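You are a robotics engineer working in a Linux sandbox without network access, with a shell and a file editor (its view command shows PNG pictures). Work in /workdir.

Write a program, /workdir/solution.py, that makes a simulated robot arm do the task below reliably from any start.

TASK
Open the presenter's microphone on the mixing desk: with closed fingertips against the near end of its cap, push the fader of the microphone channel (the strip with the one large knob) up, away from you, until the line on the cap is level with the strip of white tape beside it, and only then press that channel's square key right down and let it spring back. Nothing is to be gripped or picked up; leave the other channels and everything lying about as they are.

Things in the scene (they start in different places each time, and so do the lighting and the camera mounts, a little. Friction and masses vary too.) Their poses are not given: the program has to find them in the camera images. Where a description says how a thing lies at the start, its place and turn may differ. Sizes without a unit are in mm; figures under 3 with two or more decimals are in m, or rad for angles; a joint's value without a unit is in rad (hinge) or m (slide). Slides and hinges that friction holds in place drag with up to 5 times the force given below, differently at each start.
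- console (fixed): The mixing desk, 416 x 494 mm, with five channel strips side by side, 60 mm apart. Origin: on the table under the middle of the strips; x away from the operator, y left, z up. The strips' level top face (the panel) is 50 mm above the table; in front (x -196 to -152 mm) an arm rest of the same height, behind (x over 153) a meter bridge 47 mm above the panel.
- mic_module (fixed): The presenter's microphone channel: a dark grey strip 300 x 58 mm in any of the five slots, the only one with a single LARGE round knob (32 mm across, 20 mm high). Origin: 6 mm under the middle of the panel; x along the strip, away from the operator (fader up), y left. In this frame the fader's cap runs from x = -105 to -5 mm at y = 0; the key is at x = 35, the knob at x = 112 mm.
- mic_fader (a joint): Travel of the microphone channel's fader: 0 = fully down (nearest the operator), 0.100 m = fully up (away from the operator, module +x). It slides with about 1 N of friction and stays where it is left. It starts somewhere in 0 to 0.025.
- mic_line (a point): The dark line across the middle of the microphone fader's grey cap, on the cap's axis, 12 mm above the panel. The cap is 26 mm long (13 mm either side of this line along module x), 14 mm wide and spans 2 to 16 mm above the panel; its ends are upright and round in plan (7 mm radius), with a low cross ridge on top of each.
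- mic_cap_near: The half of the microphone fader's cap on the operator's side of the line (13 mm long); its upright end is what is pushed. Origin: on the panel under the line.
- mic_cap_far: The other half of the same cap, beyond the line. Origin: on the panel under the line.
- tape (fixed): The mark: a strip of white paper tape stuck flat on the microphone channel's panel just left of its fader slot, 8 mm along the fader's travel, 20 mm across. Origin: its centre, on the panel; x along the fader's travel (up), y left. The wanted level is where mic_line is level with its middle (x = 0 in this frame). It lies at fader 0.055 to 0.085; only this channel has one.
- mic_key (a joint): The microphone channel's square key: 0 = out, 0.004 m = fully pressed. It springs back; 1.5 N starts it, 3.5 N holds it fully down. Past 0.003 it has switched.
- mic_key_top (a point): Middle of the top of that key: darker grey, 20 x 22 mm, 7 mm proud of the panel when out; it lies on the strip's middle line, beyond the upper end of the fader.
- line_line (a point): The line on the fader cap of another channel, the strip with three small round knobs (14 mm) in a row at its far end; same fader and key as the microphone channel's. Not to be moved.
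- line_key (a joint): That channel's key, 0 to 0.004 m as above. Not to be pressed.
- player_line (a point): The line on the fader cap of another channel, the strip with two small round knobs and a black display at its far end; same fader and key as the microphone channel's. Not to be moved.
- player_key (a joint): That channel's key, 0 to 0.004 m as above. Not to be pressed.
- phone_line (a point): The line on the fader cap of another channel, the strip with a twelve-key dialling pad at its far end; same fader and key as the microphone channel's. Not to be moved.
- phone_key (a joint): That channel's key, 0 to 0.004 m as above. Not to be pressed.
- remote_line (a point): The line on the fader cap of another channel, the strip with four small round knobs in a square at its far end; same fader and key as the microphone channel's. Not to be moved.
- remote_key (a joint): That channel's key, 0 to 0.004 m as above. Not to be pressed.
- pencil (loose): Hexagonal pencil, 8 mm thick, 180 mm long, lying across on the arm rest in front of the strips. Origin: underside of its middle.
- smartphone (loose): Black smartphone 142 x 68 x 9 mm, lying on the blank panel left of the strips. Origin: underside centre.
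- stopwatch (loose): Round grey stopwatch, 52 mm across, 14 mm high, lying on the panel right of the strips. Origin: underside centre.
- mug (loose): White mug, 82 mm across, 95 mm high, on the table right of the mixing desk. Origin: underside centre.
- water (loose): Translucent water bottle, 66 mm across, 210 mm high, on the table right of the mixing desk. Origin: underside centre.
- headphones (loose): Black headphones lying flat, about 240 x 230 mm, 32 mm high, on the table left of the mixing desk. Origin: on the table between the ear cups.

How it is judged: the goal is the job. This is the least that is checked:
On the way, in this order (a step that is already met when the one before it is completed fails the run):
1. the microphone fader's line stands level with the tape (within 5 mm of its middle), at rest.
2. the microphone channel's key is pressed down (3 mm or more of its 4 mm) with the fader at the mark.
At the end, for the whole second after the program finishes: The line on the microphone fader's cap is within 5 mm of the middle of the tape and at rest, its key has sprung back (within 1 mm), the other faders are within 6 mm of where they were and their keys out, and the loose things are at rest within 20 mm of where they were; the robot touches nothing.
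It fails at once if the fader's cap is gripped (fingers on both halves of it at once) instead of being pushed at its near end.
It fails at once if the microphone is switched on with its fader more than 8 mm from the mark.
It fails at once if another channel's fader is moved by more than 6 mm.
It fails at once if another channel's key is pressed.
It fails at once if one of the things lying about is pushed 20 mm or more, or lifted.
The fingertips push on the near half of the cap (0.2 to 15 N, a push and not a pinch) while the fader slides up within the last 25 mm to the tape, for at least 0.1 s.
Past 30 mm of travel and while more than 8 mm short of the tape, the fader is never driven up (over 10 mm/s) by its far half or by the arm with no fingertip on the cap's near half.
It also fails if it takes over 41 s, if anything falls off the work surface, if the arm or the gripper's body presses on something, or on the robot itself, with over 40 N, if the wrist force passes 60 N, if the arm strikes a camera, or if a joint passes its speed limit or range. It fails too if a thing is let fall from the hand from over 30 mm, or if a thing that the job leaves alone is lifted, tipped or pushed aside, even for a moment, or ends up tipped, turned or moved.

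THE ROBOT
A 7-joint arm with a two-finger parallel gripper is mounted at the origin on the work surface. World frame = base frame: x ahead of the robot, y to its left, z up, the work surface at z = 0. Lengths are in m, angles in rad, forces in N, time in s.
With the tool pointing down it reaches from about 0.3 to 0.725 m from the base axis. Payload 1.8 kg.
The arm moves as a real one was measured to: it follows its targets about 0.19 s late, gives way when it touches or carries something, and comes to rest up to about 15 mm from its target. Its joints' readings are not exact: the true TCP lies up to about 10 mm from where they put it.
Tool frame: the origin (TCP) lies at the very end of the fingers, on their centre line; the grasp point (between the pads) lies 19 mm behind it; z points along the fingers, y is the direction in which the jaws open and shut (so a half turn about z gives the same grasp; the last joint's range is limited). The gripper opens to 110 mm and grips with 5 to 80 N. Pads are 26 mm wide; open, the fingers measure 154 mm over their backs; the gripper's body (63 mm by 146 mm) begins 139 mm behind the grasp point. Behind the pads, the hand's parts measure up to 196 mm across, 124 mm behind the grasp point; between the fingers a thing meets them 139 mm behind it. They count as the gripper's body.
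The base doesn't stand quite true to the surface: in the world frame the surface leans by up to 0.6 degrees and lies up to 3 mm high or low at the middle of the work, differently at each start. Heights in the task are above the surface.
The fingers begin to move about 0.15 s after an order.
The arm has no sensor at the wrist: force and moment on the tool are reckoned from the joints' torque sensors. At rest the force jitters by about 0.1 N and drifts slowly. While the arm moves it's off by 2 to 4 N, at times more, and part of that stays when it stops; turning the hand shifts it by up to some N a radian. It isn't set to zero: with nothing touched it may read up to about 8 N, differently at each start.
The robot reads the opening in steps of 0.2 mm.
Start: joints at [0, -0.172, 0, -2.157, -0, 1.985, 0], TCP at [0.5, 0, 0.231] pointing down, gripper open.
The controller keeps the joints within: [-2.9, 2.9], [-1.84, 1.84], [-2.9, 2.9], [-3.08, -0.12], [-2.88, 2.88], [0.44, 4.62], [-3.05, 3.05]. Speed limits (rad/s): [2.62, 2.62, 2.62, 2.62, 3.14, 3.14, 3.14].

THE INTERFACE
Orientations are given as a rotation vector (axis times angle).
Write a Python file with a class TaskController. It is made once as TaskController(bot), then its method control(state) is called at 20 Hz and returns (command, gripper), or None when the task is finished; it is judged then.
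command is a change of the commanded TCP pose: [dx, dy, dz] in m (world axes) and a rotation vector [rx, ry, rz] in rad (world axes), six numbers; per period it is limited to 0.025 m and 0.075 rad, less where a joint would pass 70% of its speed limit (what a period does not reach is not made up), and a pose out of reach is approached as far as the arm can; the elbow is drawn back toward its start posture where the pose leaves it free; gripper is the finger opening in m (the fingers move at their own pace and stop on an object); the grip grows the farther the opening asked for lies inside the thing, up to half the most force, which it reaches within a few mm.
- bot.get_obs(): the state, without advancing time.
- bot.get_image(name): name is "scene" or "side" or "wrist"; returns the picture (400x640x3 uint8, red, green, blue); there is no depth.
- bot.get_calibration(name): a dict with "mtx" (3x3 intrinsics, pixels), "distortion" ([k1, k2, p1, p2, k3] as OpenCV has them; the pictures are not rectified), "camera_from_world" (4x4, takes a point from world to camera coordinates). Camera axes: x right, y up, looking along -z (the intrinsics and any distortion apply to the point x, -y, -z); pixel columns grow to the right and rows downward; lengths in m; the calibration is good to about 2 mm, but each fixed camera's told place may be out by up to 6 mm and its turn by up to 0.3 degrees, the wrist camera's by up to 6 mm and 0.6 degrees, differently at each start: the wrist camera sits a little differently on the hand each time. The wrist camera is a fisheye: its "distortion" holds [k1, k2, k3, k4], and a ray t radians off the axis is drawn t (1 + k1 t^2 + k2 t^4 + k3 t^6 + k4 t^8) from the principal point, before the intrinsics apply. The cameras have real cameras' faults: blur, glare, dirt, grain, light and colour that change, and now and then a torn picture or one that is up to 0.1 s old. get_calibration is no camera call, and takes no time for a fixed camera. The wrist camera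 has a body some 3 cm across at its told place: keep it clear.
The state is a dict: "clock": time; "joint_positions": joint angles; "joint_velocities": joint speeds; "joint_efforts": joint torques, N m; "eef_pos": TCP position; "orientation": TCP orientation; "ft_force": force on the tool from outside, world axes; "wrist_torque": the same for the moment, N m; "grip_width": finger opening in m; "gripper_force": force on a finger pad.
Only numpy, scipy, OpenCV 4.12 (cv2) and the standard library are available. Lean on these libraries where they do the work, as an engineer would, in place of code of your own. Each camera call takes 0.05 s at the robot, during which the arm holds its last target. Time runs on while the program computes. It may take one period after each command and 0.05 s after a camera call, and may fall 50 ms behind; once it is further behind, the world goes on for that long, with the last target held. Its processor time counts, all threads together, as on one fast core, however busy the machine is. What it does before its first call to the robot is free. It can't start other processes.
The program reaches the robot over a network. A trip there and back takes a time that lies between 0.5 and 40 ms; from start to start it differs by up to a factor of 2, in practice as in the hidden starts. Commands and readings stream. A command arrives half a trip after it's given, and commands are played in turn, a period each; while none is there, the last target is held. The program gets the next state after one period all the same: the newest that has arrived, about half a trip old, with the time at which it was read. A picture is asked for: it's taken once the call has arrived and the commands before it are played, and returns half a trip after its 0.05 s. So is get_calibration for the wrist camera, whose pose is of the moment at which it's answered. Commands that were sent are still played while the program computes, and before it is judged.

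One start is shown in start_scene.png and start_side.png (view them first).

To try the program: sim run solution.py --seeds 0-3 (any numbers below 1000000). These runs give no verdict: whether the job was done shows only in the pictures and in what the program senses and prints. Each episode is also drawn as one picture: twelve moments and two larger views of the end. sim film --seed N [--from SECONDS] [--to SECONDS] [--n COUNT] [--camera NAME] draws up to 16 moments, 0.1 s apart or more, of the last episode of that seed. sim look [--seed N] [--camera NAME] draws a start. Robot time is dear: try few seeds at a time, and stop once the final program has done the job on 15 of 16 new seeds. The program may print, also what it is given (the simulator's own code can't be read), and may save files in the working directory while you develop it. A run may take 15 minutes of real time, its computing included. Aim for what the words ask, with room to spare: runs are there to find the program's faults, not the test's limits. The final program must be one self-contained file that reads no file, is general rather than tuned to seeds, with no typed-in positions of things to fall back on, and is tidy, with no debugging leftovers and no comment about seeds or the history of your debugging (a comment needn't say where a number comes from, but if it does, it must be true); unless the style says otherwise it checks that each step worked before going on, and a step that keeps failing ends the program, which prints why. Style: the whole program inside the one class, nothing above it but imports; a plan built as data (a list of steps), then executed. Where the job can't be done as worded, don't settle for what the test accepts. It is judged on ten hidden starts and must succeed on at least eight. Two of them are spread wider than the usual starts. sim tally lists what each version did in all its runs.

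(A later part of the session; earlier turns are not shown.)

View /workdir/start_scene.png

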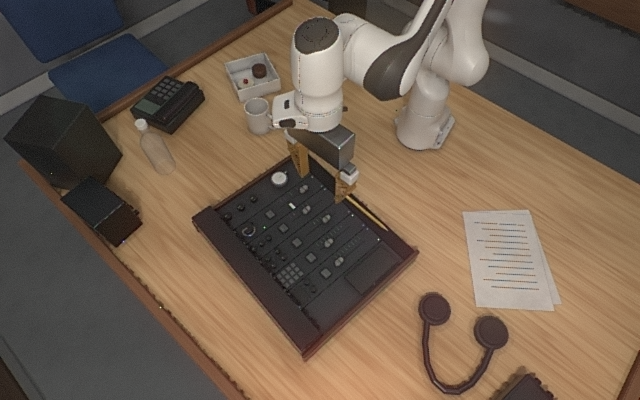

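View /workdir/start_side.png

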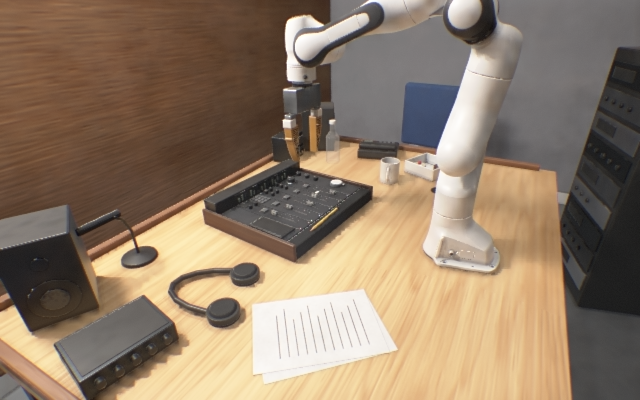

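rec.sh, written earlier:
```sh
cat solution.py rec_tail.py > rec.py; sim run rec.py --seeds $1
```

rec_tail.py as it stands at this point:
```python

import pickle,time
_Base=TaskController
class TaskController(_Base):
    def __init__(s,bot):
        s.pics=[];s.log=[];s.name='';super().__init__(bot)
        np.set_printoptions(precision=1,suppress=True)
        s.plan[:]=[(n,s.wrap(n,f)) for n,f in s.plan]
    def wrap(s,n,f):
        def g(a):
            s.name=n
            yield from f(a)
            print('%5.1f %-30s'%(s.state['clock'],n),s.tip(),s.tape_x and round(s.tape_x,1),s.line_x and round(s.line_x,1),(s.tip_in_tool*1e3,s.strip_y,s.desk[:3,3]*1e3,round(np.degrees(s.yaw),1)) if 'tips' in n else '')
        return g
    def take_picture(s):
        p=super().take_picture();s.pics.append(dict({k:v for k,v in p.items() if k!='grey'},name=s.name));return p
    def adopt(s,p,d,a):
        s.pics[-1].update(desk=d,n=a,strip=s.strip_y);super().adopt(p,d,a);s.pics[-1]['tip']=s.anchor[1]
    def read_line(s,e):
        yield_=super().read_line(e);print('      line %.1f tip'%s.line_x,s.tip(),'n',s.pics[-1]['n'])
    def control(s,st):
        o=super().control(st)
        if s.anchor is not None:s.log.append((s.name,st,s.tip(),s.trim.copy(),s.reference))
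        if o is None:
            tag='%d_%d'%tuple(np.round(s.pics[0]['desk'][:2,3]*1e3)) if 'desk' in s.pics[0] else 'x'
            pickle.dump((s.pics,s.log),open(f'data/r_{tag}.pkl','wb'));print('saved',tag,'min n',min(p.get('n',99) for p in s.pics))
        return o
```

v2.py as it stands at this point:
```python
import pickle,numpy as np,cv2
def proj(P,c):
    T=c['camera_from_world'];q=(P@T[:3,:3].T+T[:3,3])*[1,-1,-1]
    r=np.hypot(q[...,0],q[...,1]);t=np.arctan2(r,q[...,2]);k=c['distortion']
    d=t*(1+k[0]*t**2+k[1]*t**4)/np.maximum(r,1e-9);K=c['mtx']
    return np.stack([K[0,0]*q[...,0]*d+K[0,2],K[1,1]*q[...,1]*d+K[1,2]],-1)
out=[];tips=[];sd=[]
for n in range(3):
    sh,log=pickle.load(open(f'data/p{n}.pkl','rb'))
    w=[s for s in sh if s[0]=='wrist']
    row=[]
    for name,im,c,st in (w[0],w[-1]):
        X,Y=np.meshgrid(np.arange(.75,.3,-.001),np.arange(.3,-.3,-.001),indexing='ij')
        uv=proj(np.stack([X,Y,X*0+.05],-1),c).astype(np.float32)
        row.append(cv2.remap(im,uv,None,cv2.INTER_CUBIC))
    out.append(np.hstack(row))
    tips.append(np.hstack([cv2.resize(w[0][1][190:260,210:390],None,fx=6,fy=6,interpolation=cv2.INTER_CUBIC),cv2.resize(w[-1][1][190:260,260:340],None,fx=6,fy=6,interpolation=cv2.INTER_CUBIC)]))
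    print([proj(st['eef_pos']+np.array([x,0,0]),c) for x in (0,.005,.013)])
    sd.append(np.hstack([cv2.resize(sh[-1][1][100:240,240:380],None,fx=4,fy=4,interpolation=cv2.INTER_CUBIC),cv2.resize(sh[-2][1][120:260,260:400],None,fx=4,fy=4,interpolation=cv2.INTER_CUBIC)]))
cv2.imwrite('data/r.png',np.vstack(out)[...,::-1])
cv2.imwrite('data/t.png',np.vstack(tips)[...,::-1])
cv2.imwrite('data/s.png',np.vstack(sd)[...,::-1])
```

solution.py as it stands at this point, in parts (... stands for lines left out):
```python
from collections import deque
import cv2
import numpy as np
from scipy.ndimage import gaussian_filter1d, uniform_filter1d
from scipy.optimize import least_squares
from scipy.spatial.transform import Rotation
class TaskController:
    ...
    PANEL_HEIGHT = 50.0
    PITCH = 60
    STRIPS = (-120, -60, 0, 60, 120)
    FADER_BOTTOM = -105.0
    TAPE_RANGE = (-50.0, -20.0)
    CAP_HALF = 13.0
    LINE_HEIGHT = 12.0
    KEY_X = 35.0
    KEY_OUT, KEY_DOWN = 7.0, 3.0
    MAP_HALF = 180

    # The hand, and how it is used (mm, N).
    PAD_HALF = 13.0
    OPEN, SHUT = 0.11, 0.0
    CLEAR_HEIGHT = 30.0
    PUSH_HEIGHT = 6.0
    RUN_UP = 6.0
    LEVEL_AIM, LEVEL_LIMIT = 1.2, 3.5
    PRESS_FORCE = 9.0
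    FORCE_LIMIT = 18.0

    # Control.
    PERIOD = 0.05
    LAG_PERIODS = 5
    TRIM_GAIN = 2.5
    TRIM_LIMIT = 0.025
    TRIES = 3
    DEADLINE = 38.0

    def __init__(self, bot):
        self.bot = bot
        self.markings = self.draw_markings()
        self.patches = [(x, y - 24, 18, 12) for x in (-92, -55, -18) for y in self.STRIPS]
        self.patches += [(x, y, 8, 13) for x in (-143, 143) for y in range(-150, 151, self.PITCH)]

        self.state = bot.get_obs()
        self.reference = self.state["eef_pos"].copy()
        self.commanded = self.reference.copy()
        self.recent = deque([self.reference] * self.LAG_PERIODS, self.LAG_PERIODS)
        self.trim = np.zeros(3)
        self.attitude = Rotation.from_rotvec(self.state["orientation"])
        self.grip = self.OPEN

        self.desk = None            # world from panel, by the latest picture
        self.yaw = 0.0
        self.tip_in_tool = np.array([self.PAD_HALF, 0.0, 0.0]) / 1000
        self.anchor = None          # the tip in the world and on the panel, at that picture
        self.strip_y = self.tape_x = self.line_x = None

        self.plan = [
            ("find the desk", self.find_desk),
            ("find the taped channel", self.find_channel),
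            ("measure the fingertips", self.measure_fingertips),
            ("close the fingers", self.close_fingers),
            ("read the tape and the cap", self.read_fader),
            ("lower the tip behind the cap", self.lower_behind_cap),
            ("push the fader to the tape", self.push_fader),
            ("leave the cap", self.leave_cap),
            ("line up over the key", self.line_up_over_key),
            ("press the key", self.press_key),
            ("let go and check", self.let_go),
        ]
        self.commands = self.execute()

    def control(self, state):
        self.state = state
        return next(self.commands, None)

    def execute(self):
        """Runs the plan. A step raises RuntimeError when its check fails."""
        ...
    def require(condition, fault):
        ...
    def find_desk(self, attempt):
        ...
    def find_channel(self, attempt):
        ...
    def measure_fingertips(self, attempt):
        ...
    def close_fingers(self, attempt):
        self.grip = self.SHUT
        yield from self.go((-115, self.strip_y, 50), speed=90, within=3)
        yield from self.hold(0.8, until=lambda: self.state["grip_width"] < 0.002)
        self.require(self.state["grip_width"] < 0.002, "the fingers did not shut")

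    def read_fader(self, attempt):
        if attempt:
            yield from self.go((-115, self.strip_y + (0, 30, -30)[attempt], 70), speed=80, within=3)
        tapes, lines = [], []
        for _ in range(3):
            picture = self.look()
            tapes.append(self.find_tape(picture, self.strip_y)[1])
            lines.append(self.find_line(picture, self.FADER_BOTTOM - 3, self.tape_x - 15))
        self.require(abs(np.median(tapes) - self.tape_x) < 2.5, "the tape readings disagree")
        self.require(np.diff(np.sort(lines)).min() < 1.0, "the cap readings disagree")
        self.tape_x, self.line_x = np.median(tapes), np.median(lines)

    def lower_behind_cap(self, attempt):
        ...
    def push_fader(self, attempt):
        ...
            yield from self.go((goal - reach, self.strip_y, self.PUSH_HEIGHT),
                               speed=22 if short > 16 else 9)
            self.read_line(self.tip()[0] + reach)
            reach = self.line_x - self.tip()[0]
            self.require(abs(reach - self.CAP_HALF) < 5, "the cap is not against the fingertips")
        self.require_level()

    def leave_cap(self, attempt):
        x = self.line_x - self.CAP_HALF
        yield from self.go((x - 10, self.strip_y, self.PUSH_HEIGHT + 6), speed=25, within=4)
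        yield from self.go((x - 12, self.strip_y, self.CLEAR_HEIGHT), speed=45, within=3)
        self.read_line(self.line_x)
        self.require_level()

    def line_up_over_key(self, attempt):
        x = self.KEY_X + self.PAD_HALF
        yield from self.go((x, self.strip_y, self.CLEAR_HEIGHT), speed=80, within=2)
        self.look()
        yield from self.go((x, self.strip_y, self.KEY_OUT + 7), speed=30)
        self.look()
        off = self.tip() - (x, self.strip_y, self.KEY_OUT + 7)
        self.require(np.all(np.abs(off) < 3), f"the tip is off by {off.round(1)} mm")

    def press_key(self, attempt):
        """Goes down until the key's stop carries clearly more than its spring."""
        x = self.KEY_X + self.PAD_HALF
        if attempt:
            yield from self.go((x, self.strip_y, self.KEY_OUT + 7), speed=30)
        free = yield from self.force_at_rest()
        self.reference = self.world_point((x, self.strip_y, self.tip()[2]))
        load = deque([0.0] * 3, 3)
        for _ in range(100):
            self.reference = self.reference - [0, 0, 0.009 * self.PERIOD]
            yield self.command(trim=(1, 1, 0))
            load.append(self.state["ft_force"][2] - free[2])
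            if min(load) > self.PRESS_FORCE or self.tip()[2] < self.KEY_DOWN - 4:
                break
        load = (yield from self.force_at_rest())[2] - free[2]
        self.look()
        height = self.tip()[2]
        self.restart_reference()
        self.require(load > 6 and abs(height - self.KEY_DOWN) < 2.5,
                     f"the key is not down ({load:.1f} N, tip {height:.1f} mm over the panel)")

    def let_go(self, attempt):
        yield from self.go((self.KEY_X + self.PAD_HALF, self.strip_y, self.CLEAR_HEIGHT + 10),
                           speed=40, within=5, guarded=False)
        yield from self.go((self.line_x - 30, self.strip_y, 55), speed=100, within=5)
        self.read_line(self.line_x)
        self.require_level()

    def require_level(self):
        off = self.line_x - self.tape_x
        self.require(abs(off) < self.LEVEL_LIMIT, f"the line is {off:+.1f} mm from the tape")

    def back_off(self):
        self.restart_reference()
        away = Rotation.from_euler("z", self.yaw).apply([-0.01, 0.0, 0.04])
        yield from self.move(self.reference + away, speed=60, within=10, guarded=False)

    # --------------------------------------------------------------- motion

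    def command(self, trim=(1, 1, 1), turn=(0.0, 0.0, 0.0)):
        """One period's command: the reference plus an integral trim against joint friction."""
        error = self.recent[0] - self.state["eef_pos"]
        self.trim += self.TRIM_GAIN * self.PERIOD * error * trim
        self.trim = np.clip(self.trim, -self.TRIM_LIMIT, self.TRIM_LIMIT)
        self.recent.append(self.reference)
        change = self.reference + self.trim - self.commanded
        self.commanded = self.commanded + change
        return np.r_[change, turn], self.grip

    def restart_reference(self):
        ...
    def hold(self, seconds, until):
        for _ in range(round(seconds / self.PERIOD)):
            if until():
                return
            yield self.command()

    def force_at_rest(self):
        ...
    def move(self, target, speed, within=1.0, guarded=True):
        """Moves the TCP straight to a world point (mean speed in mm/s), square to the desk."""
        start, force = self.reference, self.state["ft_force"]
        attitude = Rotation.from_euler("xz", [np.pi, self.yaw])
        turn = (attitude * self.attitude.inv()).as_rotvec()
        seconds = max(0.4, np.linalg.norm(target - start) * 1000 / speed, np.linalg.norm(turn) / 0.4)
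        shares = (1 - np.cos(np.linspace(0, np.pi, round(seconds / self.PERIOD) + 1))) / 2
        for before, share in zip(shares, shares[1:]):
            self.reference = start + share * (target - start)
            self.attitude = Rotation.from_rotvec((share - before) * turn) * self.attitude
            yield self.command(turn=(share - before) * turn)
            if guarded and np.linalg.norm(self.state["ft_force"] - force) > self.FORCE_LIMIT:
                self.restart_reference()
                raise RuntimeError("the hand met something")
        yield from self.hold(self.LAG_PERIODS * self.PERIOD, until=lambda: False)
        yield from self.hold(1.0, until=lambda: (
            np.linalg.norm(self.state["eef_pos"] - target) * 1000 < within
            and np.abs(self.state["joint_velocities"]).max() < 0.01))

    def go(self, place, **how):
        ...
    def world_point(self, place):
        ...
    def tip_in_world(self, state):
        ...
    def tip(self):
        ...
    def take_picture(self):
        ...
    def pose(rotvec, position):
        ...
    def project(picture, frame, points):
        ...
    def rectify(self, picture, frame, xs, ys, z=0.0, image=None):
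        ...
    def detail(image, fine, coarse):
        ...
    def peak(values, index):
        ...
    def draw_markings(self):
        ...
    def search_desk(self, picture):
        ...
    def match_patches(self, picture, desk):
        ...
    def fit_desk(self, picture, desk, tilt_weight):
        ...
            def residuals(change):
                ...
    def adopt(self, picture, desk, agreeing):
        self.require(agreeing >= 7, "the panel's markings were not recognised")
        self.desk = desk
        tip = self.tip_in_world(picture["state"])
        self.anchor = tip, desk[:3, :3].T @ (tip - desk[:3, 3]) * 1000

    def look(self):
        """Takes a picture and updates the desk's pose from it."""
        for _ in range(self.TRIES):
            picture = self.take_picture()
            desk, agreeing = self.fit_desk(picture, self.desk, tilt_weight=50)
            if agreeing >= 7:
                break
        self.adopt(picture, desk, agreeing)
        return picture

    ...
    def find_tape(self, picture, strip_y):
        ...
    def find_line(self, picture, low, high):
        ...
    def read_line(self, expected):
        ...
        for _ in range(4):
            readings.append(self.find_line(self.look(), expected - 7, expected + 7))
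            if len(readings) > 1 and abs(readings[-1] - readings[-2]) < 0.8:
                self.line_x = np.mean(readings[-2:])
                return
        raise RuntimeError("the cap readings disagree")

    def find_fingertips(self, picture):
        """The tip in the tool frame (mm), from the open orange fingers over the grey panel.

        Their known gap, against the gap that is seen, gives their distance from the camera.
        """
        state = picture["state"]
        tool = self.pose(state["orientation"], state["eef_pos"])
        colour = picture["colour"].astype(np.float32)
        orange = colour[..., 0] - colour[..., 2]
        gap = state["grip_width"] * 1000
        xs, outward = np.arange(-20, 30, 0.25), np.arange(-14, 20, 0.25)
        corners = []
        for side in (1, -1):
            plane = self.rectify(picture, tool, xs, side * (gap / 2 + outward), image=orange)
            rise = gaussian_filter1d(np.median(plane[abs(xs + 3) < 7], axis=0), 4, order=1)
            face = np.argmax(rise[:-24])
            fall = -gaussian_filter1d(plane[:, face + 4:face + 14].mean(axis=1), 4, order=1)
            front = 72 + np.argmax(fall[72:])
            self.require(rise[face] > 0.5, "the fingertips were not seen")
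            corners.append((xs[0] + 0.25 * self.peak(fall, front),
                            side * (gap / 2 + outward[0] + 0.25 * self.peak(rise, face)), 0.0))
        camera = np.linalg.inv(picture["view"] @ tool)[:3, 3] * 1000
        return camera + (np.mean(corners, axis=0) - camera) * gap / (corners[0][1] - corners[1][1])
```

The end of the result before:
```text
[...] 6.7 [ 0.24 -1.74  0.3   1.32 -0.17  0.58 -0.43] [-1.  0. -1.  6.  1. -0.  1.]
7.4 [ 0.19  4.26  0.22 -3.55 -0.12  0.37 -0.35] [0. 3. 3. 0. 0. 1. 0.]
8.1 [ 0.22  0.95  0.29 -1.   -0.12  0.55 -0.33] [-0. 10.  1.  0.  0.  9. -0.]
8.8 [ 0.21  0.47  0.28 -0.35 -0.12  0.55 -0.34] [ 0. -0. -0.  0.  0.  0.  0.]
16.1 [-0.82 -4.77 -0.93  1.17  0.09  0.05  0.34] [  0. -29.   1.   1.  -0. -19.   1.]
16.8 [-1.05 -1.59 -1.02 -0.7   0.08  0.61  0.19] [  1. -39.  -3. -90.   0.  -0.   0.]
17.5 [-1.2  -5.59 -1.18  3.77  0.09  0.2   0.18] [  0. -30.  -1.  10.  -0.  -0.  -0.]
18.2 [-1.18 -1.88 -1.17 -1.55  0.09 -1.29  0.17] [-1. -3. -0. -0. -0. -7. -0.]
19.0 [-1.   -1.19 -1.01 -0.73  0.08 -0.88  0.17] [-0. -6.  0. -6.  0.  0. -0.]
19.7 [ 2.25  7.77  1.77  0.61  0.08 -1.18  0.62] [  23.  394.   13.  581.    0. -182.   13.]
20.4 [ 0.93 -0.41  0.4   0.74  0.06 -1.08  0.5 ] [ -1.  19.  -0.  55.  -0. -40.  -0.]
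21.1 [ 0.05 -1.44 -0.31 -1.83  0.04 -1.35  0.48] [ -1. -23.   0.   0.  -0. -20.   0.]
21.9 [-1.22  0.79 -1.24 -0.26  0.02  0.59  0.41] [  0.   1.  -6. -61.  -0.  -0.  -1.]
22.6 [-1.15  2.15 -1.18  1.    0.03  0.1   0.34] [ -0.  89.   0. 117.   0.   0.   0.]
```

```bash
cd /workdir; cat > arm.py <<'E'
import numpy as np
from scipy.spatial.transform import Rotation as R
DH=[(0,.333,0),(0,0,-1),(0,.316,1),(.0825,0,1),(-.0825,.384,-1),(0,0,1),(.088,0,1)]
def fk(q,L=.3483):
    p=np.zeros(3);M=np.eye(3);O=[];Z=[]
    for (a,d,al),t in zip(DH,q):
        p=p+a*M[:,0];c,s=np.cos(t),np.sin(t);ca=1-abs(al)
        M=M@np.array([[c,-s,0],[ca*s,ca*c,-al],[al*s,al*c,ca]]);p=p+d*M[:,2];O.append(p);Z.append(M[:,2])
    p=p+L*M[:,2];Z=np.array(Z)
    return p,M,np.vstack([np.cross(Z,p-np.array(O)).T,Z.T])
KQ=np.array([40,30,50,25,35,25,10.]);DQ=np.array([4,6,5,5,3,2,1.])
class Arm:
    # p: L,Kx,Kr,dscale,delay,f1,f2,f4,f6,b2,b4,b6,kqscale
    def __init__(s,q,p,qd=None):
        s.q=q.copy();s.qd=q.copy() if qd is None else qd;s.p=p;s.v=np.zeros(7);s.h=[s.qd.copy()]*8
    def step(s,pos,att,ext=None):
        p=s.p
        for _ in range(2):
            x,M,J=fk(s.qd);E=att@M.T;s.qd=s.qd+np.linalg.pinv(J)@np.r_[pos-x,.5*np.array([E[2,1]-E[1,2],E[0,2]-E[2,0],E[1,0]-E[0,1]])]
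        s.h=[s.qd.copy()]+s.h[:-1];J=fk(s.q,p[0])[2]
        K=J.T@np.diag([p[1]]*3+[p[2]]*3)@J+np.diag(KQ)*p[12];D=(J.T@np.diag([37]*3+[2]*3)@J+np.diag(DQ))*p[3]
        f=np.array([p[5],p[6],p[5],p[7],.8,p[8],.38]);b=np.array([0,p[9],0,p[10],0,p[11],0])
        d=max(p[4],0)/.05;i=int(d);qd=s.h[i]*(1-d+i)+s.h[i+1]*(d-i)
        A=D+K*.025;T=K@(qd-s.q)-b+(0 if ext is None else ext);v=s.v
        for _ in range(25):
            for j in range(7):
                r=T[j]-A[j]@v+A[j,j]*v[j];v[j]=np.sign(r)*max(abs(r)-f[j],0)/A[j,j]
        s.q=s.q+v*.05
E
cat > fit2.py <<'E'
import pickle,glob,numpy as np
from arm import *
from scipy.optimize import least_squares
from multiprocessing import Pool
np.set_printoptions(precision=3,suppress=True,linewidth=170)
seqs=[]
sh,log=pickle.load(open(sorted(glob.glob('data/q*'))[0],'rb'))
seqs.append([(st,c,R.from_rotvec(log[0][0]['orientation']).as_matrix()) for st,c in log])
for tag,yaw in (('594_81',7.9),('654_-2',8.)):
  pics,log=pickle.load(open(f'data/r_{tag}.pkl','rb'))
  L=[(st,ref+trim,R.from_euler('xz',[180,yaw],degrees=True).as_matrix()) for n,st,tip,trim,ref in log if n[:4] in('leav','line')]
  seqs.append(L)
def res(p):
    o=[]
    for S in seqs:
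        a=Arm(S[0][0]['joint_positions'],p);t=S[0][0]['clock']
        if S is not seqs[0]:
            for _ in range(8):q=a.q.copy();a.step(*S[0][1:]);a.q=q
        for k,(st,c,att) in enumerate(S):
            while t<st['clock']-.03:a.step(*S[k-1][1:]);t+=.05
            x,M,_=fk(a.q);e=(R.from_matrix(M)*R.from_rotvec(st['orientation']).inv()).as_rotvec()
            o.append(np.r_[(x-st['eef_pos'])*1e3,e[1]*200]);a.step(c,att);t=st['clock']+.05
    return np.array(o).ravel()
if __name__=='__main__':
  with Pool(4) as P:
    p0=np.array([.107,400,15,1,.08,.55,1.1,.9,.77,0,-.1,-.28,1]);sc=np.array([.05,100,5,.2,.02,.2,.2,.2,.2,.2,.2,.2,.2])
    def jac(p):
        r=P.map(res,[p]+[p+np.eye(13)[i]*sc*.1 for i in range(13)]);return np.array([(r[i+1]-r[0])/(sc[i]*.1) for i in range(13)]).T
    print(res(p0).reshape(-1,4).std(0))
    lo=np.full(13,-np.inf);hi=-lo;lo[12]=.999;hi[12]=1.001
    o=least_squares(res,p0,jac,x_scale=sc,max_nfev=12,bounds=(lo,hi));print(o.x,o.fun.reshape(-1,4).std(0));np.save('data/arm.npy',o.x)
E
OMP_NUM_THREADS=1 python3 fit2.py
```

```text
[1.658 1.185 1.291 0.486]
[  0.15  367.569   7.538   0.872   0.136   0.277   0.914   0.824   0.745  -0.092   0.033  -0.254   0.999] [1.281 0.812 1.168 0.444]
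```

```bash
cd /workdir; python3 - <<'E'
s=open('solution.py').read()
s=s.replace('''    # Control.
''','''    # The arm: link geometry (a, d, twist in quarter turns) and an approximate model of
    # its stiffness (N m/rad, N/m) and joint friction (N m).
    LINKS = ((0, 0.333, 0), (0, 0, -1), (0, 0.316, 1), (0.0825, 0, 1),
             (-0.0825, 0.384, -1), (0, 0, 1), (0.088, 0, 1))
    WRIST_TO_FLANGE, WRIST_TO_TCP = 0.13, 0.3483
    JOINT_STIFFNESS = np.diag([40.0, 30, 50, 25, 35, 25, 10])
    HAND_STIFFNESS = np.diag([400.0, 400, 400, 10, 10, 10])
    JOINT_FRICTION = np.array([0.3, 0.85, 0.3, 0.75, 0.0, 0.65, 0.3])
    REVERSAL = 0.0015

    # Control.
''')
s=s.replace('''        self.commanded = self.reference.copy()
''','')
s=s.replace('''        self.grip = self.OPEN
''','''        self.wanted = self.commanded = (self.reference, self.attitude)
        self.sliding = np.zeros(7)  # which way each joint last turned, -1 to 1
        self.grip = self.OPEN
''')
a=s.index("    def command(");b=s.index("    def hold(")
s=s[:a]+'''    def jacobians(self):
        """The arm's Jacobians at the flange and at the TCP."""
        origin, frame, origins, axes = np.zeros(3), np.eye(3), [], []
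        for (a, d, twist), angle in zip(self.LINKS, self.state["joint_positions"]):
            origin = origin + a * frame[:, 0]
            frame = frame @ Rotation.from_euler("XZ", [twist * np.pi / 2, angle]).as_matrix()
            origin = origin + d * frame[:, 2]
            origins.append(origin)
            axes.append(frame[:, 2])
        return [np.hstack([np.cross(axes, origin + length * frame[:, 2] - origins), axes]).T
                for length in (self.WRIST_TO_FLANGE, self.WRIST_TO_TCP)]

    @staticmethod
    def difference(new, old):
        return np.r_[new[0] - old[0], (new[1] * old[1].inv()).as_rotvec()]

    def command(self, trim=(1, 1, 1)):
        """One period's command: the reference, an integral trim, and a lead against friction."""
        error = self.recent[0] - self.state["eef_pos"]
        self.trim += self.TRIM_GAIN * self.PERIOD * error * trim
        self.trim = np.clip(self.trim, -self.TRIM_LIMIT, self.TRIM_LIMIT)
        self.recent.append(self.reference)
        wanted = (self.reference + self.trim, self.attitude)

        flange, tcp = self.jacobians()
        turning = np.linalg.pinv(tcp) @ self.difference(wanted, self.wanted)
        self.sliding = np.clip(self.sliding + turning / self.REVERSAL, -1, 1)
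        stiffness = flange.T @ self.HAND_STIFFNESS @ flange + self.JOINT_STIFFNESS
        lead = tcp @ np.linalg.solve(stiffness, self.JOINT_FRICTION * self.sliding)

        commanded = (wanted[0] + lead[:3], Rotation.from_rotvec(lead[3:]) * wanted[1])
        change = self.difference(commanded, self.commanded)
        self.wanted, self.commanded = wanted, commanded
        return change, self.grip

    def restart_reference(self):
        """Takes up the reference from where the hand is, without a jump in the command."""
        self.reference = self.state["eef_pos"].copy()
        self.trim = self.wanted[0] - self.reference
        self.recent.extend([self.reference] * self.LAG_PERIODS)

'''+s[b:]
s=s.replace("yield self.command(turn=(share - before) * turn)","yield self.command()")
open('solution.py','w').write(s)
E
cat > tune.py <<'E'
import numpy as np,itertools
from arm import *
from solution import TaskController as TC
from multiprocessing import Pool
np.set_printoptions(precision=1,suppress=True,linewidth=190)
PS=[np.load('data/arm.npy'),np.array([.107,400,15,1,.12,.55,1.1,.9,.77,0,-.1,-.28,1])]
def run(kw,p,desk,yaw,fr,verbose=False):
    a=Arm(np.array([0,-.172,0,-2.157,0,1.985,0]),p)
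    def obs():
        x,M,_=fk(a.q);return dict(eef_pos=x,orientation=R.from_matrix(M).as_rotvec(),joint_positions=a.q,joint_velocities=a.v.copy(),ft_force=np.zeros(3),clock=0)
    class B:get_obs=staticmethod(obs)
    C=type('C',(TC,),dict(kw,draw_markings=lambda s:0));c=C(B);c.yaw=yaw;c.anchor=(np.r_[desk,.05],np.zeros(3))
    pos=obs()['eef_pos'];att=R.from_rotvec(obs()['orientation']);out=[];n=0
    for P,sp,w,F in [((-72,0,80),110,4,0),((-115,60,50),90,3,0),((-118,60,23),45,1,0),((-118,60,6),22,1,0),((-55,60,6),22,1,fr),((-46,60,6),9,1,fr),((-56,60,12),25,4,0),((-58,60,30),45,3,0),((48,60,30),80,2,0),((48,60,14),30,1,0)]:
        s0=c.tip();P=np.array(P,float);u=(P-s0)/np.linalg.norm(P-s0);cr=0;ov=0
        for cmd,g in c.go(P,speed=sp,within=w):
            pos=pos+cmd[:3];att=R.from_rotvec(cmd[3:])*att;st=obs();x,M,J=fk(a.q)
            f=F*np.clip((J@a.v)[0]/.003,0,1) if c.tip()[0]>-112 else 0
            if F and c.tip()[0]>-112:f=F
            a.step(pos,att.as_matrix(),J[:3].T@[-f,0,0]);c.state=st;n+=1
            d=c.tip()-P;cr=max(cr,np.linalg.norm(d-u*(d@u)));ov=max(ov,d@u)
        out.append((cr,ov,np.linalg.norm(c.tip()-P)))
    return np.array(out),n*.05
def ev(kw):
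    r=[run(kw,p,d,y,f) for p in PS for d,y,f in(((.65,0),.14,4),((.53,.04),-.1,1),((.6,-.08),.0,2))]
    return np.max([x[0] for x in r],0),np.mean([x[1] for x in r])
if __name__=='__main__':
  F=TC.JOINT_FRICTION
  ks=[dict(JOINT_FRICTION=F*k,TRIM_GAIN=g,REVERSAL=r,LAG_PERIODS=l) for k,g,r,l in [(0,2.5,.0015,5),(1,2.5,.0015,5),(1,1.5,.0015,5),(1,1,.0015,5),(1,1.5,.0007,5),(1,1.5,.003,5),(1.15,1.5,.0015,5),(1,1.5,.0015,6),(1,1.5,.0015,7),(1,1.5,.0007,6),(.85,1.5,.0007,6),(1,1.,.0007,6)]]
  with Pool(4) as P:
    for k,(o,t) in zip(ks,P.map(ev,ks)):print(round(k['JOINT_FRICTION'][1]/F[1],2),list(k.values())[1:],'%.1f'%t,'\n  cross',o[2:,0],'over',o[2:,1],'end',o[2:,2])
E
OMP_NUM_THREADS=1 python3 tune.py
```

```text
0.0 [2.5, 0.0015, 5] 21.1 
  cross [ 3.8  2.7  4.6  2.7  7.1  6.5  6.5 12.5] over [ 4.4  2.2  1.6  1.1  4.3  4.1 11.7  3.2] end [4.4 2.3 1.3 1.1 4.7 2.8 5.  5.7]
1.0 [2.5, 0.0015, 5] 19.6 
  cross [1.9 1.3 3.5 0.6 8.3 1.4 3.4 2.7] over [3.3 2.1 0.9 1.  3.1 2.4 8.2 2. ] end [1.5 1.1 1.1 1.1 3.5 2.4 2.4 1.4]
1.0 [1.5, 0.0015, 5] 19.8 
  cross [1.8 1.1 3.  1.4 8.9 1.4 4.7 2.8] over [1.9 0.9 2.  0.6 0.6 1.3 7.1 1.2] end [1.7 1.  2.  0.6 1.4 1.7 4.2 1.3]
1.0 [1, 0.0015, 5] 18.8 
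  cross [2.8 1.9 3.4 0.8 9.4 1.8 4.9 2.2] over [1.2 1.1 1.3 0.6 0.  0.8 5.7 0.2] end [2.7 1.2 1.4 0.6 3.1 1.8 5.  0.8]
1.0 [1.5, 0.0007, 5] 19.6 
  cross [1.9 1.3 3.2 1.6 9.2 1.4 4.8 3. ] over [1.9 0.9 1.9 0.5 0.6 1.3 7.  1.4] end [1.8 1.  1.9 0.6 1.4 1.7 4.4 1.4]
1.0 [1.5, 0.003, 5] 19.8 
  cross [1.9 1.  3.  1.3 8.5 1.4 4.7 2.7] over [2.  0.8 2.  0.6 0.5 1.3 7.5 1.1] end [2.1 1.  2.  0.6 1.  1.6 3.9 1.2]
1.15 [1.5, 0.0015, 5] 19.1 
  cross [2.8 1.5 2.9 0.7 9.4 1.5 3.9 2.4] over [2.1 1.2 2.  0.7 0.6 1.4 7.9 1.1] end [1.8 1.2 1.1 0.8 1.  1.7 3.8 1.1]
1.0 [1.5, 0.0015, 6] 17.0 
  cross [1.4 1.8 3.6 0.4 9.1 1.2 5.  2.4] over [0.6 0.1 0.9 0.1 0.4 0.1 3.8 0.6] end [1.3 1.  1.1 0.4 1.3 1.3 3.5 1.4]
1.0 [1.5, 0.0015, 7] 17.4 
  cross [1.8 1.9 4.1 0.4 9.3 1.1 5.  1.1] over [0.  0.  0.2 0.  0.3 0.3 1.1 0. ] end [1.  1.  0.7 0.5 1.2 2.9 1.4 1. ]
1.0 [1.5, 0.0007, 6] 17.0 
  cross [1.4 1.9 3.8 0.4 9.4 1.2 4.9 2.4] over [0.8 0.3 0.8 0.2 0.5 0.3 3.7 0.8] end [1.5 1.1 1.  0.4 1.3 1.1 3.5 1.5]
0.85 [1.5, 0.0007, 6] 17.5 
  cross [1.8 2.1 3.9 0.3 8.9 2.5 5.7 3.8] over [0.8 0.2 0.8 0.2 0.6 0.4 3.6 1. ] end [1.7 1.2 1.  0.4 1.3 1.3 3.7 2.1]
1.0 [1.0, 0.0007, 6] 16.7 
  cross [1.3 1.8 4.1 0.4 9.7 2.4 5.  1.6] over [0.3 0.3 0.3 0.1 0.  0.1 2.7 0. ] end [1.3 1.8 1.1 0.5 2.9 1.8 2.6 1. ]
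```

```bash
cd /workdir; python3 - <<'E'
s=open('solution.py').read()
def rep(a,b):
    global s
    assert s.count(a)==1,a
    s=s.replace(a,b)
rep("LAG_PERIODS = 5","LAG_PERIODS = 7");rep("TRIM_GAIN = 2.5","TRIM_GAIN = 1.6");rep("PRESS_FORCE = 9.0","PRESS_FORCE = 7.5")
rep("CLEAR_HEIGHT = 30.0","CLEAR_HEIGHT = 32.0\n    KEY_HOVER = 14.0\n    READING_X, READING_HEIGHT = -115.0, 50.0")
rep("self.go((-115, self.strip_y, 50), speed=90","self.go((self.READING_X, self.strip_y, self.READING_HEIGHT), speed=90")
rep('''            yield from self.go((-115, self.strip_y + (0, 30, -30)[attempt], 70), speed=80, within=3)
''','''            yield from self.go(self.reading_place(attempt), speed=80, within=3)
''')
rep("self.go((self.READING_X, self.strip_y, self.READING_HEIGHT), speed=90","self.go(self.reading_place(0), speed=90")
rep("\n    READING_X, READING_HEIGHT = -115.0, 50.0","")
rep('''    def require_level(self):''','''    def reading_place(self, attempt):
        """A place with the whole fader in view; a retry looks from aside, away from any glare."""
        return -115, self.strip_y + (0, 30, -30)[attempt], 70 if attempt else 50

    def require_level(self):''')
rep('''np.median(tapes), np.median(lines)
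''','''np.median(tapes), np.median(lines)
        self.key_out = self.key_view(picture, margin=0)
''')
rep("self.strip_y = self.tape_x = self.line_x = None\n","self.strip_y = self.tape_x = self.line_x = None\n        self.key_out = None         # how the key looked before it was pressed\n")
a=s.index("    def leave_cap");b=s.index("    def reading_place")
s=s[:a]+'''    def leave_cap(self, attempt):
        x = self.line_x - self.CAP_HALF - 13
        if self.tip()[2] < self.CLEAR_HEIGHT / 2:
            yield from self.go((x, self.strip_y, self.PUSH_HEIGHT + 2), speed=25, within=6)
        yield from self.go((x, self.strip_y, self.CLEAR_HEIGHT + 15 * attempt), speed=45, within=4)
        self.read_line(self.line_x)
        self.require_level()

    def line_up_over_key(self, attempt):
        place = np.array([self.KEY_X + self.PAD_HALF, self.strip_y, self.KEY_HOVER])
        yield from self.go((*place[:2], self.CLEAR_HEIGHT + 15 * attempt), speed=75, within=3)
        self.look()
        yield from self.go(place, speed=30, within=1.5)
        self.look()
        off = self.tip() - place
        self.require(np.all(np.abs(off) < 4), f"the tip is off by {off.round(1)} mm")

    def press_key(self, attempt):
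        """Goes down until the key's stop carries clearly more than its spring, and up again."""
        free = yield from self.force_at_rest()
        self.reference = self.world_point((self.KEY_X + self.PAD_HALF, self.strip_y, self.KEY_HOVER))
        hover = self.reference
        loads = deque([0.0] * 3, 3)
        for _ in range(70):
            self.reference = self.reference - [0, 0, 0.011 * self.PERIOD]
            yield self.command(trim=(1, 1, 0))
            loads.append(self.state["ft_force"][2] - free[2])
            if min(loads) > self.PRESS_FORCE + attempt:
                break
        load = (yield from self.force_at_rest())[2] - free[2]
        height = self.tip()[2]
        for self.reference in np.linspace(self.reference, hover, 14):
            yield self.command(trim=(0, 0, 0))
        yield from self.force_at_rest()
        self.require(load > 6 and abs(height - self.KEY_DOWN) < 3,
                     f"the key did not go down ({load:.1f} N, tip {height:.1f} mm over the panel)")

    def check_result(self, attempt):
        if not attempt:
            yield from self.go((self.KEY_X, self.strip_y, self.CLEAR_HEIGHT + 10), speed=60, within=6)
        yield from self.go(self.reading_place(attempt), speed=110, within=5)
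        self.read_line(self.line_x)
        self.require_level()
        self.require(self.key_depth(self.look()) < 2, "the key has not sprung back")

'''+s[b:]
rep('("let go and check", self.let_go)','("confirm the result", self.check_result)')
rep('''    def find_fingertips(''','''    def key_view(self, picture, margin):
        """The key's top, at 0.5 mm a pixel, as if it were out."""
        return self.rectify(picture, self.desk, self.KEY_X + np.arange(-5 - margin, 12.1 + margin, 0.5),
                            self.strip_y + np.arange(-8 - margin, 8.1 + margin, 0.5), self.KEY_OUT)

    def key_depth(self, picture):
        """How far the key stands below where it was (mm), by its parallax."""
        margin = 3
        scores = cv2.matchTemplate(self.key_view(picture, margin), self.key_out, cv2.TM_CCOEFF_NORMED)
        column, row = cv2.minMaxLoc(scores)[3]
        shift = 0.5 * self.peak(scores[:, column], row) - margin
        camera = np.linalg.inv(picture["view"] @ self.desk)[:3, 3] * 1000
        return shift * (camera[2] - self.KEY_OUT) / (camera[0] - self.KEY_X)

    def find_fingertips(''')
rep("        self.require(agreeing >= 7,","        self.require(agreeing >= self.FEWEST_PATCHES,");rep("if agreeing >= 7:","if agreeing >= self.FEWEST_PATCHES:")
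rep("    MAP_HALF = 180\n","    MAP_HALF = 180\n    FEWEST_PATCHES = 6\n")
rep("self.hold(self.LAG_PERIODS * self.PERIOD, until","self.hold(0.25, until")
open('solution.py','w').write(s)
t=open('rec_tail.py').read()
t=t.replace("    def control(","""    def key_depth(s,p):
        d=super().key_depth(p);print('      key depth %.1f'%d);return d
    def control(""").replace("print('saved'","L=[l for l in s.log if l[0][:5]=='press'];L and print('press: min z %.1f Fmax %.1f'%(min(l[2][2] for l in L),max(l[1]['ft_force'][2]-L[5][1]['ft_force'][2] for l in L)),min(L,key=lambda l:l[2][2])[2]);L=np.array([l[2] for l in s.log if l[0][:4]=='push']);len(L) and print('push y,z range',L.min(0)[1:],L.max(0)[1:]);print('saved'")
open('rec_tail.py','w').write(t)
E
sh rec.sh 2-5
```

```text
seed 2: ran (30.36 s, 0.45 s of it while the program computed)
  peaks (forces smoothed over 0.04 s; joint_speed as a share of its limit): {'wrist_N': 7.25, 'joint_speed': 0.23}
  printed:
      0.1 find the desk                  [-99.8  -2.4 180.6] None None 
      2.5 find the taped channel         [-72.7  -3.2  81. ] -35.6 None 
      2.9 measure the fingertips         [-79.5  -5.2  80.6] -35.6 None (array([6.2, 2. , 0.2]), 60, array([615.8,  -7.8,  53.4]), np.float64(-6.2))
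      5.0 close the fingers              [-115.1   59.    50.8] -35.6 None 
      5.1 read the tape and the cap      [-117.4   58.1   50.4] -36.0 -100.2 
      9.1 lower the tip behind the cap   [-118.8   59.8    6.2] -36.0 -100.2 
          line -45.2 tip [-58.6  61.7   5.2] n 16
          line -36.7 tip [-49.8  60.8   6. ] n 15
     14.4 push the fader to the tape     [-49.8  60.8   6. ] -36.0 -36.7 
          line -36.3 tip [-60.1  60.3  31.5] n 16
     16.7 leave the cap                  [-60.1  60.3  31.5] -36.0 -36.3 
     20.9 line up over the key           [48.3 59.8 15.8] -36.0 -36.3 
     25.1 press the key                  [49.5 60.1 13.6] -36.0 -36.3 
          line -36.7 tip [-113.3   57.7   51.8] n 20
          key depth -0.1
     29.0 confirm the result             [-113.4   57.7   51.8] -36.0 -36.7 
    Done: key pressed, line -0.7 mm from the tape.
    press: min z 1.5 Fmax 9.4 [48.4 59.8  1.5]
    push y,z range [59.2  5.1] [61.8  6.2]
    saved 617_-11 min n 11
seed 3: ran (31.85 s, 0.42 s of it while the program computed)
  peaks (forces smoothed over 0.04 s; joint_speed as a share of its limit): {'wrist_N': 9.71, 'joint_speed': 0.19}
  printed:
      0.1 find the desk                  [ -7.6 -43.4 176.4] None None 
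      2.7 find the taped channel         [-74.1  -0.6  83.5] -49.1 None 
      3.1 measure the fingertips         [-76.1  -0.6  87.1] -49.1 None (array([11. ,  0.4, -3.9]), 120, array([524.8,  44.9,  56. ]), np.float64(1.9))
      5.8 close the fingers              [-115.   120.4   50.4] -49.1 None 
      6.0 read the tape and the cap      [-118.7  118.1   51.7] -49.3 -88.8 
      9.8 lower the tip behind the cap   [-108.1  119.5    6.6] -49.3 -88.8 
          line -59.9 tip [-72.1 120.9   4.3] n 17
          line -50.2 tip [-62.3 120.8   5. ] n 17
     15.0 push the fader to the tape     [-62.3 120.8   5. ] -49.3 -50.2 
          line -50.0 tip [-73.  120.9  31.1] n 17
     17.7 leave the cap                  [-73.  120.9  31.1] -49.3 -50.0 
     21.9 line up over the key           [ 48.  119.5  15.5] -49.3 -50.0 
     26.4 press the key                  [ 49.4 120.3  14. ] -49.3 -50.0 
          line -50.2 tip [-112.3  117.2   54.9] n 20
          key depth -0.1
     30.5 confirm the result             [-112.5  117.3   54.9] -49.3 -50.2 
    Done: key pressed, line -0.9 mm from the tape.
    press: min z 0.3 Fmax 9.2 [ 48.2 120.3   0.3]
    push y,z range [119.5   4.3] [120.9   6.7]
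    saved 525_41 min n 12
seed 4: ran (38.46 s, 0.38 s of it while the program computed)
  peaks (forces smoothed over 0.04 s; joint_speed as a share of its limit): {'wrist_N': 10.39, 'joint_speed': 0.15}
  printed:
      0.1 find the desk                  [-60.4  -3.2 180.1] None None 
      2.5 find the taped channel         [-71.9  -3.4  82.3] -35.2 None 
      2.9 measure the fingertips         [-73.3  -3.8  78.2] -35.2 None (array([11.6,  0.8,  3.1]), 120, array([574.7,  -2.4,  52.5]), np.float64(-5.9))
      5.6 close the fingers              [-114.8  119.6   50.3] -35.2 None 
      5.8 read the tape and the cap      [-117.9  117.1   51.1] -34.9 -91.9 
      9.6 lower the tip behind the cap   [-110.9  119.8    6.5] -34.9 -91.9 
          line -44.9 tip [-57.6 121.7   5.8] n 17
          line -35.1 tip [-48.  121.    4.8] n 17
     15.0 push the fader to the tape     [-48.  121.    4.8] -34.9 -35.1 
          line -34.8 tip [-58.8 120.4  30.9] n 20
     17.6 leave the cap                  [-58.8 120.4  30.9] -34.9 -34.8 
     21.5 line up over the key           [ 46.9 119.2  14.4] -34.9 -34.8 
    press the key, try 1: the key did not go down (8.8 N, tip -0.6 mm over the panel)
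    press the key, try 2: the key did not go down (9.4 N, tip -0.5 mm over the panel)
    press the key, try 3: the key did not go down (10.6 N, tip -0.6 mm over the panel)
    Stopped: could not press the key.
    press: min z -0.6 Fmax 8.9 [ 48.2 119.8  -0.6]
    push y,z range [119.   5.] [121.7   6.5]
    saved 575_-5 min n 11
seed 5: ran (31.71 s, 0.43 s of it while the program computed)
  peaks (forces smoothed over 0.04 s; joint_speed as a share of its limit): {'wrist_N': 9.22, 'joint_speed': 0.24}
  printed:
      0.1 find the desk                  [-127.9  -35.2  182.6] None None 
      2.6 find the taped channel         [-74.7  -3.2  79.8] -23.2 None 
      3.0 measure the fingertips         [-72.6  -5.3  78.3] -23.2 None (array([14.6,  2.1,  1.2]), 60, array([647.2,  29.5,  52.1]), np.float64(-3.1))
      5.2 close the fingers              [-115.    59.3   50.6] -23.2 None 
      5.4 read the tape and the cap      [-116.1   58.8   49.9] -23.0 -104.8 
      9.3 lower the tip behind the cap   [-123.6   59.7    6.4] -23.0 -104.8 
          line -32.9 tip [-46.1  61.2   4.4] n 10
          line -23.4 tip [-36.6  60.7   5. ] n 10
     15.7 push the fader to the tape     [-36.6  60.7   5. ] -23.0 -23.4 
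          line -23.7 tip [-47.6  60.5  31.7] n 18
     18.4 leave the cap                  [-47.6  60.5  31.7] -23.0 -23.7 
     21.8 line up over the key           [46.7 59.6 14.4] -23.0 -23.7 
     26.4 press the key                  [49.3 60.1 15.5] -23.0 -23.7 
          line -23.5 tip [-112.8   58.2   51.4] n 18
          key depth -0.2
     30.4 confirm the result             [-112.9   58.2   51.5] -23.0 -23.5 
    Done: key pressed, line -0.5 mm from the tape.
    press: min z 1.5 Fmax 9.3 [48.7 60.   1.5]
    push y,z range [58.9  4.3] [61.2  6.4]
    saved 648_27 min n 8
seed 2 drawn, picture: /workdir/pics/film_11_2.png
seed 3 drawn, picture: /workdir/pics/film_11_3.png
seed 4 drawn, picture: /workdir/pics/film_11_4.png
seed 5 drawn, picture: /workdir/pics/film_11_5.png
4 run
```

```bash
cd /workdir; cat > pr.py <<'E'
import pickle,glob,sys,numpy as np,cv2
from solution import TaskController as TC
np.set_printoptions(precision=1,suppress=True,linewidth=170)
fs=sys.argv[1:] or sorted(glob.glob('data/r_*'))
W=np.full((340*((len(fs)+3)//4),1600,3),255,np.uint8);T=[]
for k,f in enumerate(fs):
    pics,log=pickle.load(open(f,'rb'));L=[l for l in log if l[0][:5]=='press'][:90]
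    if not L:continue
    z=np.array([l[2][2] for l in L]);F=np.array([l[1]['ft_force'][2] for l in L]);F-=F[3:8].mean();ox,oy=400*(k%4),340*(k//4)
    for zz in range(-2,16):cv2.line(W,(ox+50+zz*20,oy+20),(ox+50+zz*20,oy+320),(220,)*3);cv2.putText(W,str(zz),(ox+45+zz*20,oy+335),0,.3,(0,0,0))
    for ff in range(0,11,2):cv2.line(W,(ox+10,oy+260-ff*22),(ox+360,oy+260-ff*22),(220,)*3)
    m=z.argmin()
    for sl,col in((slice(0,m+1),(255,0,0)),(slice(m,None),(0,0,255))):cv2.polylines(W,[np.c_[ox+50+z*20,oy+260-F*22][sl].astype(np.int32)],False,col)
    cv2.putText(W,f,(ox+100,oy+15),0,.5,(0,0,0))
    p=[p for p in pics if p['name'][:4]=='meas'][0];T.append(cv2.resize(p['colour'][195:250,215:385,::-1],None,fx=4.5,fy=4.5,interpolation=cv2.INTER_CUBIC))
T+=[T[0]*0]*(len(T)%2)
cv2.imwrite('data/pr.png',W);cv2.imwrite('data/t.png',np.vstack([np.hstack(T[i:i+2]) for i in range(0,len(T),2)]))
E
python3 pr.py
```

View /workdir/data/pr.png

View /workdir/data/t.png

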